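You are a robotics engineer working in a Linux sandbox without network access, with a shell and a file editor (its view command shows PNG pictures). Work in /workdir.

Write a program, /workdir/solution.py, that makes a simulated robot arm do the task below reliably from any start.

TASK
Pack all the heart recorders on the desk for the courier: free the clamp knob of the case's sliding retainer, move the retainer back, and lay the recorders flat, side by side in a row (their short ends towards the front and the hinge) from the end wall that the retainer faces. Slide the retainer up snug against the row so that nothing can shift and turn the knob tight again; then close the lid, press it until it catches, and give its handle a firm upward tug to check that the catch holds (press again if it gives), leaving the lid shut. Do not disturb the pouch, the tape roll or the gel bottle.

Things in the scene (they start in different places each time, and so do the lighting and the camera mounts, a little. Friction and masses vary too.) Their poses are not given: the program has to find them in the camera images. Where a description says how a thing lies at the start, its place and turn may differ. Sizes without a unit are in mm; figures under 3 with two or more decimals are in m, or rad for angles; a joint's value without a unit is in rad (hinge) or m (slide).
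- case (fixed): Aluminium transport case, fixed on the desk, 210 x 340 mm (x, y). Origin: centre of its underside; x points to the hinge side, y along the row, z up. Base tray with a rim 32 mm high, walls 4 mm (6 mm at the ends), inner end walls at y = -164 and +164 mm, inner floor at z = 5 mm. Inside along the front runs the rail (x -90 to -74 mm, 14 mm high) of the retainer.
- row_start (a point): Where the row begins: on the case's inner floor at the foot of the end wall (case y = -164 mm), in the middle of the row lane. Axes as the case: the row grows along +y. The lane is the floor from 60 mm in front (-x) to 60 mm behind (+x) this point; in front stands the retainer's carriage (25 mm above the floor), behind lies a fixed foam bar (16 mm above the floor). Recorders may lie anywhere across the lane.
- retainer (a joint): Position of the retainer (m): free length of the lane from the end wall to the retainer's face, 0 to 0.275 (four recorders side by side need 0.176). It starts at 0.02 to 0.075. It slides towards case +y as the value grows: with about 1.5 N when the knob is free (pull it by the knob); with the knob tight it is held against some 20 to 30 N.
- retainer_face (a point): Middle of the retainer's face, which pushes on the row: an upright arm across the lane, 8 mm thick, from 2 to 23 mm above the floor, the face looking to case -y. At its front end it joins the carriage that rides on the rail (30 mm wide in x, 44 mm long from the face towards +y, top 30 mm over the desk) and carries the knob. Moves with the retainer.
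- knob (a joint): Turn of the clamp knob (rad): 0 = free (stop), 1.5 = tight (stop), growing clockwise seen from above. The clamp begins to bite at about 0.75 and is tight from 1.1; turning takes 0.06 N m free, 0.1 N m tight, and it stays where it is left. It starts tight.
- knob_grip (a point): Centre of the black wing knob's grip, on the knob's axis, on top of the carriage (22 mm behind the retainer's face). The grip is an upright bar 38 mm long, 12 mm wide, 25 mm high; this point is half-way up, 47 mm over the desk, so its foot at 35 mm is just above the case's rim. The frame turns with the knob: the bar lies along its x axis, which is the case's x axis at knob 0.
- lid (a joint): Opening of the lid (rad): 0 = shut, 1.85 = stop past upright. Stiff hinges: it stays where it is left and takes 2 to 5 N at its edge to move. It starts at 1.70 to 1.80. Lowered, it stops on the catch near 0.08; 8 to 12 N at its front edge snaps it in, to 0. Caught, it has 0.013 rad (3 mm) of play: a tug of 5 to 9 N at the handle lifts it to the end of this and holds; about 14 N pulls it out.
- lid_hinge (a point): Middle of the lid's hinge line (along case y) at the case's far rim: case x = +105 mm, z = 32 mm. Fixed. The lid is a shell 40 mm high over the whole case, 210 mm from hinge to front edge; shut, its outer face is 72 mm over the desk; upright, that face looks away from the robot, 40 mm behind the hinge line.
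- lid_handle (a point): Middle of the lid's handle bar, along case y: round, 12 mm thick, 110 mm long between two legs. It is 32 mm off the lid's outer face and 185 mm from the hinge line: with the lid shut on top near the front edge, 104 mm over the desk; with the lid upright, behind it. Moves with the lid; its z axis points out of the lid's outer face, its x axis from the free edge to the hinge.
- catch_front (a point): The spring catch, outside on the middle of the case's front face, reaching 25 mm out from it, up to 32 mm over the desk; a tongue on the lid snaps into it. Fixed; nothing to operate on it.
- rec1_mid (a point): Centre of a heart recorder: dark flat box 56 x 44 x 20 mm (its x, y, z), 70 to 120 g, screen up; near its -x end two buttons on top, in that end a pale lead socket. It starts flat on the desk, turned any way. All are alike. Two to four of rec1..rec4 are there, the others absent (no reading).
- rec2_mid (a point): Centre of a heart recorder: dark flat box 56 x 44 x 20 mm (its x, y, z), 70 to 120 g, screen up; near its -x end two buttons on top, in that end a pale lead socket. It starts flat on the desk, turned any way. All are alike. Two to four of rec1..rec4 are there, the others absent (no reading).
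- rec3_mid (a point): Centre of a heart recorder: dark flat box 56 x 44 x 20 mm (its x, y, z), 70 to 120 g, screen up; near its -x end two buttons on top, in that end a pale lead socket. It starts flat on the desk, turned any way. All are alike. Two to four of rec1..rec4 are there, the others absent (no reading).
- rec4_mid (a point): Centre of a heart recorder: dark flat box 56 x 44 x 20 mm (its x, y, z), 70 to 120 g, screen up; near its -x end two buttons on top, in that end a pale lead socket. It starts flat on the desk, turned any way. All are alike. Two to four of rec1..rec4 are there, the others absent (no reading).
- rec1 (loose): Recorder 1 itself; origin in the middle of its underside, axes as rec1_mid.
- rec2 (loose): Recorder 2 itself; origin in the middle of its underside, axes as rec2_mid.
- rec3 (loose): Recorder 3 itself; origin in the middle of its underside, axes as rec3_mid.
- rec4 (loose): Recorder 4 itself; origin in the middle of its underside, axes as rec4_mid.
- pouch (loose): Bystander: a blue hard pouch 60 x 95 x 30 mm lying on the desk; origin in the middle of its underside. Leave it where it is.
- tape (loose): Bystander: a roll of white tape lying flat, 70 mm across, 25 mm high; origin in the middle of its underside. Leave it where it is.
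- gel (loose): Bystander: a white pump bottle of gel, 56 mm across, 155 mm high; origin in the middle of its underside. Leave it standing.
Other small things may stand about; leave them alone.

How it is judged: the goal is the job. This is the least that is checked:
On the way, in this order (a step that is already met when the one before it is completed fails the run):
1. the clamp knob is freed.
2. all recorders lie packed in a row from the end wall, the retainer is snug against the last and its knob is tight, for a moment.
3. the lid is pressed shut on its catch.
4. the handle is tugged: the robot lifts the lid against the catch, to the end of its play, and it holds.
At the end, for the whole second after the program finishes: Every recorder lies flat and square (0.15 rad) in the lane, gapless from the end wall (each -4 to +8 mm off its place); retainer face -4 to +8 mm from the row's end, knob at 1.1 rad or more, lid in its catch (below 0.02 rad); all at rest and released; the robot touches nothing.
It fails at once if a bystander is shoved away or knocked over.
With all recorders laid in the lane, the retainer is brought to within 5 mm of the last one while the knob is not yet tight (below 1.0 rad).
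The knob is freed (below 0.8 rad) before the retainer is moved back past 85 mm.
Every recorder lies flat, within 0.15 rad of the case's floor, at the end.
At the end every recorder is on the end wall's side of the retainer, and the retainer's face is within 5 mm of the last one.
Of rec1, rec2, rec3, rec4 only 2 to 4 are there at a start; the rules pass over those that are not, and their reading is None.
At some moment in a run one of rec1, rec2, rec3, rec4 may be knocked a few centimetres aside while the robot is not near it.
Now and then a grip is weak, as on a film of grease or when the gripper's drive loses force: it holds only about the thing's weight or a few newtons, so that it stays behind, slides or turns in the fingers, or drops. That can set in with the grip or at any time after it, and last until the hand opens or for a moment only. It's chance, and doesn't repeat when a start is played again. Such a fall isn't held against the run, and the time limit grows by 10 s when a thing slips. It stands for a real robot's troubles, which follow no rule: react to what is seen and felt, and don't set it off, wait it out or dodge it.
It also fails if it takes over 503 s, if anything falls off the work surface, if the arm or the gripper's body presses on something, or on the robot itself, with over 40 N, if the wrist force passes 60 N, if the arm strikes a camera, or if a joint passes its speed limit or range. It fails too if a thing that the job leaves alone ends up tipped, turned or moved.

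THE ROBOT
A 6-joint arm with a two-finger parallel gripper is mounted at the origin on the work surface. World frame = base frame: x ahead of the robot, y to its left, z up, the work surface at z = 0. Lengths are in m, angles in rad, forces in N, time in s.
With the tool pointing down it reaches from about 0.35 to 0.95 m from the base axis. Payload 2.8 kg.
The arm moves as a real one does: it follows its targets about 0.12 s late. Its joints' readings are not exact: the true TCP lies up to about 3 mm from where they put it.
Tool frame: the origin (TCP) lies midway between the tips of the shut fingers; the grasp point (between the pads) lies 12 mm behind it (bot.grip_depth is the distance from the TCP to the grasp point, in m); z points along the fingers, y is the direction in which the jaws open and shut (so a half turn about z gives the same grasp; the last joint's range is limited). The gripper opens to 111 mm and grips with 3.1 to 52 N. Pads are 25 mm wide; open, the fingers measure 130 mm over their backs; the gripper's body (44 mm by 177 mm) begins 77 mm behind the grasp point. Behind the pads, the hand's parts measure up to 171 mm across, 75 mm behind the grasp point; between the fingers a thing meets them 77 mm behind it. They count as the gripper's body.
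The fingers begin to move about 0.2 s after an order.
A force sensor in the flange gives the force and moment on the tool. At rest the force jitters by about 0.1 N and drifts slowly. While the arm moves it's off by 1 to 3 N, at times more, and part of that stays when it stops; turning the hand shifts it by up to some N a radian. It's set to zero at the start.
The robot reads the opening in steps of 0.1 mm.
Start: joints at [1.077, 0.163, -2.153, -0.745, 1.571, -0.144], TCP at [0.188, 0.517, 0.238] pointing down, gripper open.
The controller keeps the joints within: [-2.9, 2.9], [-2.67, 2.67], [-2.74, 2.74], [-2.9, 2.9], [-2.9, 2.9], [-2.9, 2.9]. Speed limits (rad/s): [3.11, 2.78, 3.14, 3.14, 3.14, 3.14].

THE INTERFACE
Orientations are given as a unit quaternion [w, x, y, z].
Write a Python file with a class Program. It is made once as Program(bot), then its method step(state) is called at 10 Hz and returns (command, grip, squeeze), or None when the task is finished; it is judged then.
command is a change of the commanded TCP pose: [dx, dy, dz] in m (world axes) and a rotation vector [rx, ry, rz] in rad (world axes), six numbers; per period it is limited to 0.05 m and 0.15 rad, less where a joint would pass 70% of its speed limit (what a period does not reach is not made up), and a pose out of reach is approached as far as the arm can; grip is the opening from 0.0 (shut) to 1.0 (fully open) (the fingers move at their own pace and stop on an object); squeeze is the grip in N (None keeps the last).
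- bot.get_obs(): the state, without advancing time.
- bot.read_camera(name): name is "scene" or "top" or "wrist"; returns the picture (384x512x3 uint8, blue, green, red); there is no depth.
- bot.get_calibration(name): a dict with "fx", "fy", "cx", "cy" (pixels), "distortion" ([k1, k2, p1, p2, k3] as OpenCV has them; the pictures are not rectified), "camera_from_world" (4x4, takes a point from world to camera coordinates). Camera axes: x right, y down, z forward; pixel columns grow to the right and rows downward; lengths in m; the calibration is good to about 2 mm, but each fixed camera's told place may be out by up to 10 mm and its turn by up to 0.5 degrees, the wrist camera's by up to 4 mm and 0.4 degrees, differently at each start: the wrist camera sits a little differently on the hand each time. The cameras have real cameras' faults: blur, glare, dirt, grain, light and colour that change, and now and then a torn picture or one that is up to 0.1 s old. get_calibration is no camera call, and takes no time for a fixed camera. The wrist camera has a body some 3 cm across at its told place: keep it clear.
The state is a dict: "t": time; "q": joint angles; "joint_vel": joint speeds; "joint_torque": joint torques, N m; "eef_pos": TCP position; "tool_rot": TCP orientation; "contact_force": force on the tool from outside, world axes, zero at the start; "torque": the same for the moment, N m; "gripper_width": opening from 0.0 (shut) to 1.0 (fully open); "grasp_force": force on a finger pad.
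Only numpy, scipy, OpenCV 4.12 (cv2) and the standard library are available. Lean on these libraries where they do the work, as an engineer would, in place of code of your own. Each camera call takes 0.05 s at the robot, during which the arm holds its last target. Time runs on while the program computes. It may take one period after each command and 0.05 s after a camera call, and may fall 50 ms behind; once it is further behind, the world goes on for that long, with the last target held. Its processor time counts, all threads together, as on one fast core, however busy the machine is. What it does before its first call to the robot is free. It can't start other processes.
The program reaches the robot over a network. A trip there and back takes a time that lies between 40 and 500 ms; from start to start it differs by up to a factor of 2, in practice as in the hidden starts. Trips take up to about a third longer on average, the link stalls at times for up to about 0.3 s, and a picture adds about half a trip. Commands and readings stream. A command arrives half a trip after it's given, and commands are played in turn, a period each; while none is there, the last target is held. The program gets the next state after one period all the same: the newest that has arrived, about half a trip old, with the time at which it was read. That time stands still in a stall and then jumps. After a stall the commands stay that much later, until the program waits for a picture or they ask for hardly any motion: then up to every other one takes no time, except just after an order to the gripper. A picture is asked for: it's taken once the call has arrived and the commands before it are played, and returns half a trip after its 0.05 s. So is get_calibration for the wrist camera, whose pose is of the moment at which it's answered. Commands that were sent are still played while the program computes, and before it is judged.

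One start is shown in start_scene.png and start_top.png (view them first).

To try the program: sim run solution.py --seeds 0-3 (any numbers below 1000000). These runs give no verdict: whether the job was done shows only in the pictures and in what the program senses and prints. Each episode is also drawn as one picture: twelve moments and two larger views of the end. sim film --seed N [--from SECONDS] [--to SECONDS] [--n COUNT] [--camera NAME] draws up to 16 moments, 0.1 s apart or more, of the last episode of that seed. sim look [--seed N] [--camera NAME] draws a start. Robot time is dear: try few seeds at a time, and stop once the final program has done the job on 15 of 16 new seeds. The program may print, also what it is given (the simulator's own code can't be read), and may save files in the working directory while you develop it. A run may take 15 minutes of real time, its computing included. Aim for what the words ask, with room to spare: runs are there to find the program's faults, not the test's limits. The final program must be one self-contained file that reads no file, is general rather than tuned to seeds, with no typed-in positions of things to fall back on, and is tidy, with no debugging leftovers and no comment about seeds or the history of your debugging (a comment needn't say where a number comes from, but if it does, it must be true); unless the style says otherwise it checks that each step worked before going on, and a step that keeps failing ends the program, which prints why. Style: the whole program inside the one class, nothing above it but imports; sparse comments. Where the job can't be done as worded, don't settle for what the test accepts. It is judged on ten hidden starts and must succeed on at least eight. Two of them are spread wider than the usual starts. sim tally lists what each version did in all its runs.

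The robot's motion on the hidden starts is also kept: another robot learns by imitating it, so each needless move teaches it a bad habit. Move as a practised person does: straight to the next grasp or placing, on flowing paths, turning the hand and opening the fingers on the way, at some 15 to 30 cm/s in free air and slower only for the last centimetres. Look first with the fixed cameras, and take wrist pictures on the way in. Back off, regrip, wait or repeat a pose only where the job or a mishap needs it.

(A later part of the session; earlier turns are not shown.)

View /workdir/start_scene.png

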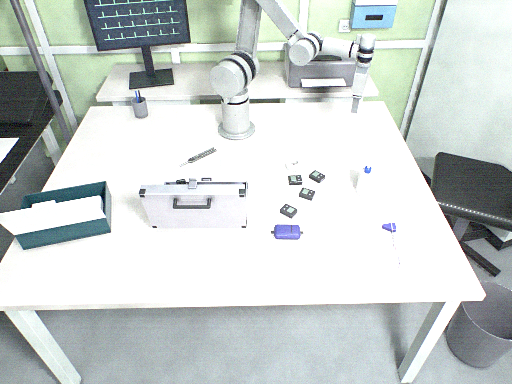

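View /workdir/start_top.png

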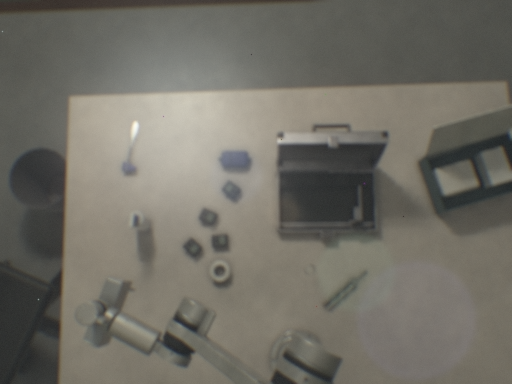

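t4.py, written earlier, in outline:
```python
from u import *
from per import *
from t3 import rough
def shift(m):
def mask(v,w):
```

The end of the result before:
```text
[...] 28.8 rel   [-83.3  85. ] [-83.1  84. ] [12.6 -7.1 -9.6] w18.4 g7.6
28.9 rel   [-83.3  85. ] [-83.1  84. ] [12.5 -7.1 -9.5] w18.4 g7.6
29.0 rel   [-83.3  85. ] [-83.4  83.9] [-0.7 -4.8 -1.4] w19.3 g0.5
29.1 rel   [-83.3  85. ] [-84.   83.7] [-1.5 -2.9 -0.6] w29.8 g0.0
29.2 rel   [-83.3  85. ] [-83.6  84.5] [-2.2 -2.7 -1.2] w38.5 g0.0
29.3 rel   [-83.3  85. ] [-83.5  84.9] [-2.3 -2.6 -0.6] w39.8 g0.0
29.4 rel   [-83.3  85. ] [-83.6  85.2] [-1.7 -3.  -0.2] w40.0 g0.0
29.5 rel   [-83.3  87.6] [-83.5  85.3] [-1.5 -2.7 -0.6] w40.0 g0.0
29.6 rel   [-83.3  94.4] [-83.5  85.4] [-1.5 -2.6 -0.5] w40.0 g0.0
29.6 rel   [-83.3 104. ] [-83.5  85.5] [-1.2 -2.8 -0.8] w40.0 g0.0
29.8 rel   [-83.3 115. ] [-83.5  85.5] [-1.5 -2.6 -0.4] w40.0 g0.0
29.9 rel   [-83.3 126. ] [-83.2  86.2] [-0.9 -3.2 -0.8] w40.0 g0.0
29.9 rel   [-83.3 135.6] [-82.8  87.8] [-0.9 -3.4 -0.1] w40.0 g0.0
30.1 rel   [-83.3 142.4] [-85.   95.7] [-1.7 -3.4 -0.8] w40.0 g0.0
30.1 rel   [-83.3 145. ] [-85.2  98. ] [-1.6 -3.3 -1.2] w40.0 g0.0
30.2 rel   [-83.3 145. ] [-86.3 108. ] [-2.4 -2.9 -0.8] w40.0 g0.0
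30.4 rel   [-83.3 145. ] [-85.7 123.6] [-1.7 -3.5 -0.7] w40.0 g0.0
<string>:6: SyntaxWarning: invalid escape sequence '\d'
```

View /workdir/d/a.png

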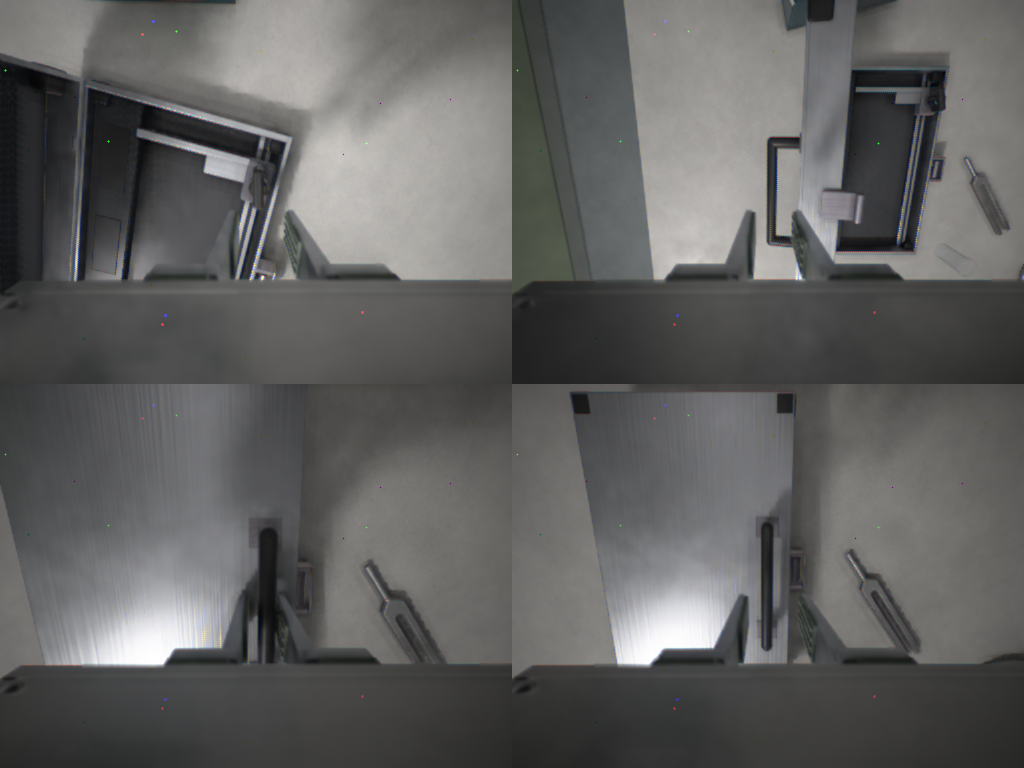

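```bash
cd /workdir; cat > t8.py <<'E'
from t4 import *
acc=[]
box=np.array([(-.028,-.022),(-.028,.022),(.028,.022),(.028,-.022)])
for k in range(2,6):
    l,pics=load(k); x=pics[3]; v=p.make_view(x[1],LENS,MOUNT@np.linalg.inv(T(x[4]))); mask(v,.111)
    p.CELL=.002; cells=p.grid(np.arange(.35,.65,.002),np.arange(.1,.42,.002),0)
    f=p.flatten(v,cells,.02)
    s,a=p.scan(f,lambda q:1-p.in_box(q,[.028,.022])+.5*p.in_box(q-[.008,0,0],[.013,.015]),.034,np.arange(36)*np.pi/18,1)
    for j in range(2):
        i=np.unravel_index(s.argmax(),s.shape); c=np.r_[cells[i][:2],a[i]]; sc=s[i]; s[np.linalg.norm(cells-cells[i],axis=-1)<.05]=0
        if sc<.75: continue
        scr=p.outline(p.loop(np.array([(-.005,-.015),(.021,-.015),(.021,.015),(-.005,.015)]),.02),.003)
        c,q=p.fit(v,scr,lambda q,pts:p.project(v,p.place(q,pts)),c,[.005,.005,.1],[3,2])
        g=p.place(c,p.grid(np.arange(-.035,.0351,.0001),np.arange(-.03,.0301,.0001),.02))
        im=p.sample(v.grey,p.project(v,g)); acc.append(np.nan_to_num(im/np.nanpercentile(im,90)*230)); print(k,c,sc,q)
A=np.mean(acc,0)
for im in acc+[A]:
    pr=im[:,230:370].mean(1); d=np.gradient(pr); pc=im[350:500].mean(0); e=np.gradient(pc)
    print('x',(d[:150].argmin()-350)/10,(d[250:350].argmax()+250-350)/10,(d[500:590].argmin()+150)/10,(d[600:].argmax()+250)/10,' y',(e[:120].argmin()-300)/10,(e[120:200].argmax()-180)/10,(e[400:480].argmin()+100)/10,(e[490:].argmax()+190)/10)
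cv2.imwrite('d/a.png',np.hstack([A]+acc[:2]))
E
python3 t8.py
cat > t9.py <<'E'
from t4 import *
cells=p.grid(np.arange(0.2,0.92,p.CELL),np.arange(-0.1,0.76,p.CELL),0); ker=cv2.getStructuringElement(cv2.MORPH_ELLIPSE,(13,13))
G=lambda a,s:cv2.GaussianBlur(a,(0,0),s)
for k in range(30):
    o=pickle.load(open('d/s%d.pkl'%k,'rb'))
    top,sc=[p.make_view(o[n][0],o[n+'_c'],o[n+'_c']['camera_from_world']) for n in ('top','scene')]
    wr=p.make_view(o['wrist'][0],LENS,MOUNT@np.linalg.inv(T(o['st'])))
    def dot(v,z):
        b=p.flatten(v,cells,z,'blue'); b=G(b,1.5); return b-cv2.morphologyEx(b,cv2.MORPH_OPEN,ker)
    d=[dot(v,.13) for v in (sc,top,wr)]
    t=np.sqrt(d[0]*np.maximum(cv2.dilate(d[1],ker),cv2.dilate(d[2],ker))); i=np.unravel_index(t.argmax(),t.shape); near=np.linalg.norm(cells-cells[i],axis=-1)
    loc=lambda a:(cells[np.unravel_index((a*(near<.035)).argmax(),a.shape)]-cells[i])[:2]*1000
    print(k,'gel',cells[i][:2],'%.2f %.2f'%(t[i],t[near>.06].max()),loc(d[1]),loc(d[2]),end=' ')
    ft=p.flatten(top,cells,.018); fs=p.flatten(sc,cells,.02)
    def tapemap(f,b):
        f=G(np.log(f+10),b); an=np.arange(16)*np.pi/8; out=0
        for a in an:
            sh=lambda r:cv2.warpAffine(f,np.array([[1,0,-r*np.cos(a)/p.CELL],[0,1,-r*np.sin(a)/p.CELL]]),f.shape[::-1],borderMode=1)
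            ring=sh(.027); out=out+np.tanh((ring-sh(.015))/.06)+.5*np.tanh((ring-sh(.039))/.06)-.5*np.tanh(np.abs(ring-sh(0))/1.)
        return out/24
    a,b=tapemap(ft,.5),tapemap(p.flatten(sc,cells,.025),.5); t=(a+cv2.dilate(b,ker))/2; i=np.unravel_index(t.argmax(),t.shape); near=np.linalg.norm(cells-cells[i],axis=-1)
    print('tape',cells[i][:2],'%.2f %.2f'%(t[i],t[near>.06].max()),end=' ')
    st,at=p.scan(ft,lambda q: 1-p.in_box(q,[.028,.022])+0.35*p.in_box(q,[.013,.013]),0.04,np.arange(12)*np.pi/12,1.2)
    bt,bs=[G(dot(v,.02),1) for v in (top,sc)]; bs=cv2.dilate(bs,ker)
    for j in range(5):
        i=np.unravel_index(st.argmax(),st.shape)
        if st[i]>.83: print('H' if cells[i][1]>.53 else '','(%.2f %.2f)'%(bt[i],bs[i]),end='')
        st[np.linalg.norm(cells-cells[i],axis=-1)<0.045]=0
    print()
E
python3 t9.py
```

View /workdir/d/a.png

```text
2 [0.4231 0.1419 3.5279] 0.90148294 0.4473684210526316
2 [0.4626 0.3524 1.7784] 0.75073355 0.3125
3 [0.5056 0.2036 5.9426] 0.85666245 0.4473684210526316
4 [0.5322 0.3158 1.777 ] 0.9217136 0.4473684210526316
4 [0.4592 0.2063 5.8845] 0.8693393 0.5
5 [0.3989 0.27   5.4821] 0.85749996 0.4473684210526316
x -31.3 -0.9 21.1 28.5  y -23.7 -15.0 10.7 27.5
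x -28.8 -5.6 20.6 33.4  y -30.0 -10.1 17.8 21.7
x -30.1 -4.9 17.2 26.2  y -30.0 -11.5 14.8 23.6
x -27.3 -1.1 20.9 28.5  y -19.8 -11.4 14.8 22.7
x -28.5 -5.1 16.8 26.1  y -23.2 -15.1 10.5 27.7
x -27.9 -5.1 16.9 31.3  y -22.5 -14.9 10.9 21.5
x -28.8 -4.7 17.2 27.4  y -23.2 -11.8 10.9 22.9
0 gel [0.404 0.6  ] 0.35 0.12 [ 12. -12.] [-12.  -4.] tape [0.336 0.312] 0.57 0.43  (0.01 0.04) (0.02 0.09) (0.00 0.13)H (0.25 0.19)
1 gel [0.536 0.524] 0.21 0.10 [-24.  12.] [-32.   4.] tape [0.344 0.292] 0.51 0.36  (0.01 0.00) (0.00 0.03) (0.01 0.04)H (0.27 0.20)
2 gel [0.452 0.604] 0.32 0.13 [  0. -12.] [-24. -12.] tape [0.316 0.348] 0.53 0.42  (0.00 0.05) (0.01 0.07)H (0.26 0.23)
3 gel [0.46  0.544] 0.45 0.26 [-12.  -8.] [-24.  12.] tape [0.332 0.324] 0.81 0.40  (0.01 0.01) (0.00 0.01)
4 gel [0.408 0.556] 0.39 0.14 [ 0. -4.] [-8.  0.] tape [0.344 0.272] 0.69 0.45  (0.02 0.07) (0.00 0.01) (0.00 0.08)H (0.22 0.50)
5 gel [0.436 0.524] 0.61 0.20 [-12.   8.] [-20.  12.] tape [0.288 0.292] 0.48 0.41  (0.00 0.13) (0.00 0.20) (0.01 0.15)H (0.24 0.63) (0.00 0.05)
6 gel [0.48  0.568] 0.33 0.22 [-12.  -4.] [-24.   8.] tape [0.456 0.348] 0.53 0.39  (0.00 0.02) (0.00 0.04)H (0.25 0.43)
7 gel [0.476 0.548] 0.50 0.20 [ -8. -12.] [-24.   0.] tape [0.292 0.304] 0.73 0.42  (0.00 0.09) (0.01 0.06) (0.01 0.06)H (0.22 0.48) (0.00 0.05)
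8 gel [0.5  0.52] 0.28 0.20 [-28.   0.] [-32.  12.] tape [0.3   0.292] 0.74 0.38  (0.02 0.09) (0.00 0.01) (0.01 0.06)H (0.33 0.57)
9 gel [0.396 0.572] 0.32 0.15 [-4. -4.] [-16.  -8.] tape [0.36  0.352] 0.77 0.40  (0.01 0.04) (0.02 0.04) (0.02 0.06)H (0.36 0.26)H (0.00 0.01)
10 gel [0.408 0.564] 0.29 0.10 [-24.  -8.] [-32. -12.] tape [0.356 0.308] 0.59 0.39  (0.00 0.04) (0.00 0.04) (0.05 0.03)H (0.29 0.24)
11 gel [0.444 0.568] 0.56 0.21 [-20.   4.] [-20.  12.] tape [0.312 0.228] 0.80 0.44  (0.01 0.07) (0.00 0.04) (0.01 0.10) (0.01 0.18)H (0.24 0.63)
12 gel [0.484 0.56 ] 0.34 0.15 [-24.   4.] [-32.   0.] tape [0.376 0.34 ] 0.82 0.44  (0.02 0.02) (0.01 0.02) (0.02 0.05)H (0.23 0.41)
13 gel [0.448 0.6  ] 0.43 0.18 [-12.   8.] [-28.   4.] tape [0.368 0.336] 0.57 0.38  (0.03 0.01) (0.01 0.01) (0.02 0.03)H (0.22 0.39)H (0.02 0.01)
14 gel [0.44  0.572] 0.33 0.21 [-20.   4.] [-24.   8.] tape [0.34 0.34] 0.75 0.39  (0.00 0.25) (0.00 0.05)H (0.24 0.82)
15 gel [0.436 0.544] 0.48 0.17 [-20.   4.] [-32.   4.] tape [0.356 0.256] 0.75 0.45  (0.00 0.03) (0.00 0.08) (0.00 0.05)H (0.18 0.65)
16 gel [0.528 0.6  ] 0.23 0.16 [ -8. -20.] [-28.  -4.] tape [0.324 0.276] 0.79 0.44  (0.02 0.04) (0.02 0.02)H (0.26 0.24)
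17 gel [0.488 0.584] 0.38 0.12 [-28.   8.] [-28.   8.] tape [0.32 0.36] 0.53 0.38  (0.00 0.02) (0.01 0.01) (0.00 0.02)H (0.32 0.13)
18 gel [0.508 0.584] 0.34 0.17 [-28.   0.] [-32.  -4.] tape [0.308 0.264] 0.64 0.47  (0.01 0.02) (0.01 0.05) (0.00 0.01)
19 gel [0.452 0.536] 0.37 0.18 [-4.  8.] [-28.   4.] tape [0.304 0.32 ] 0.78 0.45  (0.00 0.08) (0.00 0.14)H (0.19 0.61)H (0.00 0.01)
20 gel [0.52 0.56] 0.48 0.24 [-20. -12.] [-32.   8.] tape [0.288 0.216] 0.82 0.39  (0.01 0.05) (0.02 0.04) (0.01 0.03)H (0.35 0.83)
21 gel [0.452 0.588] 0.23 0.18 [8. 4.] [-24.   0.] tape [0.336 0.364] 0.82 0.38  (0.00 0.03) (0.01 0.10) (0.00 0.04) (0.00 0.09)H (0.16 0.17)
22 gel [0.464 0.56 ] 0.45 0.24 [-8. -8.] [-20.  -4.] tape [0.2  0.24] 0.50 0.38  (0.01 0.11) (0.03 0.10) (0.02 0.15) (0.01 0.03)
23 gel [0.476 0.544] 0.56 0.20 [-12. -16.] [-28.   4.] tape [0.332 0.324] 0.84 0.40  (0.01 0.01) (0.00 0.02)H (0.32 0.69)
24 gel [0.5  0.52] 0.39 0.17 [-28.  16.] [-28.  16.] tape [0.3   0.272] 0.75 0.42  (0.00 0.05) (0.00 0.06) (0.02 0.05) (0.00 0.07)H (0.27 0.42)
25 gel [0.432 0.524] 0.28 0.19 [-28.  -8.] [-28.   0.] tape [0.272 0.256] 0.83 0.42  (0.00 0.03) (0.00 0.03) (0.01 0.08) (0.00 0.08)H (0.25 0.55)
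26 gel [0.512 0.58 ] 0.32 0.15 [-28.   0.] [-32.   8.] tape [0.292 0.288] 0.66 0.48  (0.00 0.01) (0.02 0.01) (0.00 0.06) (0.01 0.06)H (0.20 0.67)
27 gel [0.468 0.52 ] 0.30 0.22 [-24. -12.] [-28.  12.] tape [0.344 0.328] 0.81 0.42  (0.00 0.00) (0.01 0.05)
28 gel [0.456 0.584] 0.39 0.18 [-16.  -4.] [-24.  -4.] tape [0.32  0.276] 0.81 0.44  (0.01 0.04) (0.02 0.10) (0.03 0.09)H (0.23 0.65)
29 gel [0.496 0.516] 0.21 0.09 [-32.   4.] [-32.  12.] tape [0.304 0.32 ] 0.59 0.40  (0.00 0.05) (0.00 0.03)
[ WARN:0@1.556] global loadsave.cpp:1063 imwrite_ Unsupported depth image for selected encoder is fallbacked to CV_8U.
```

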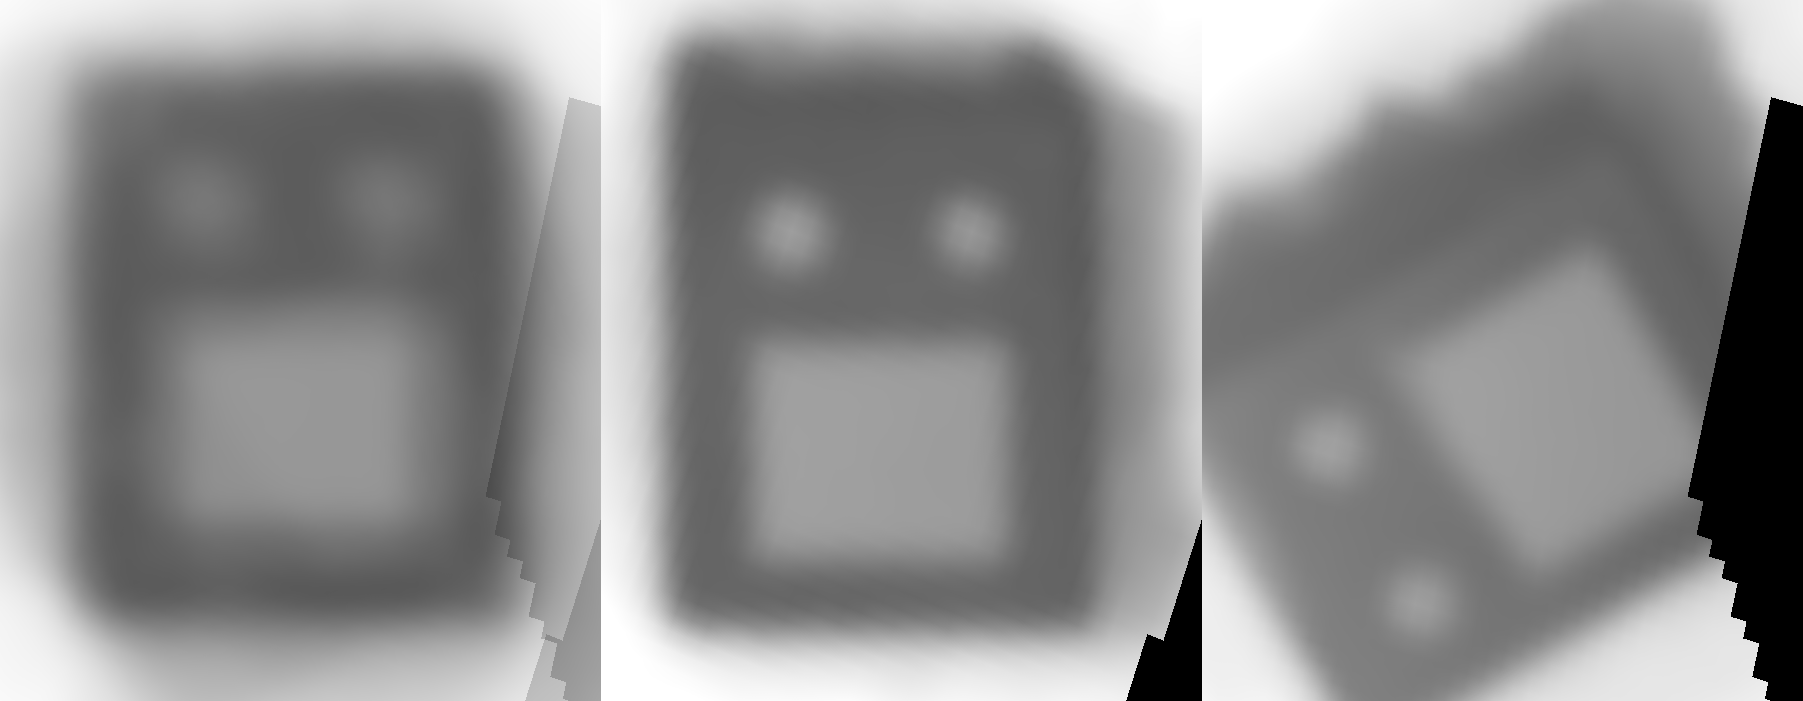

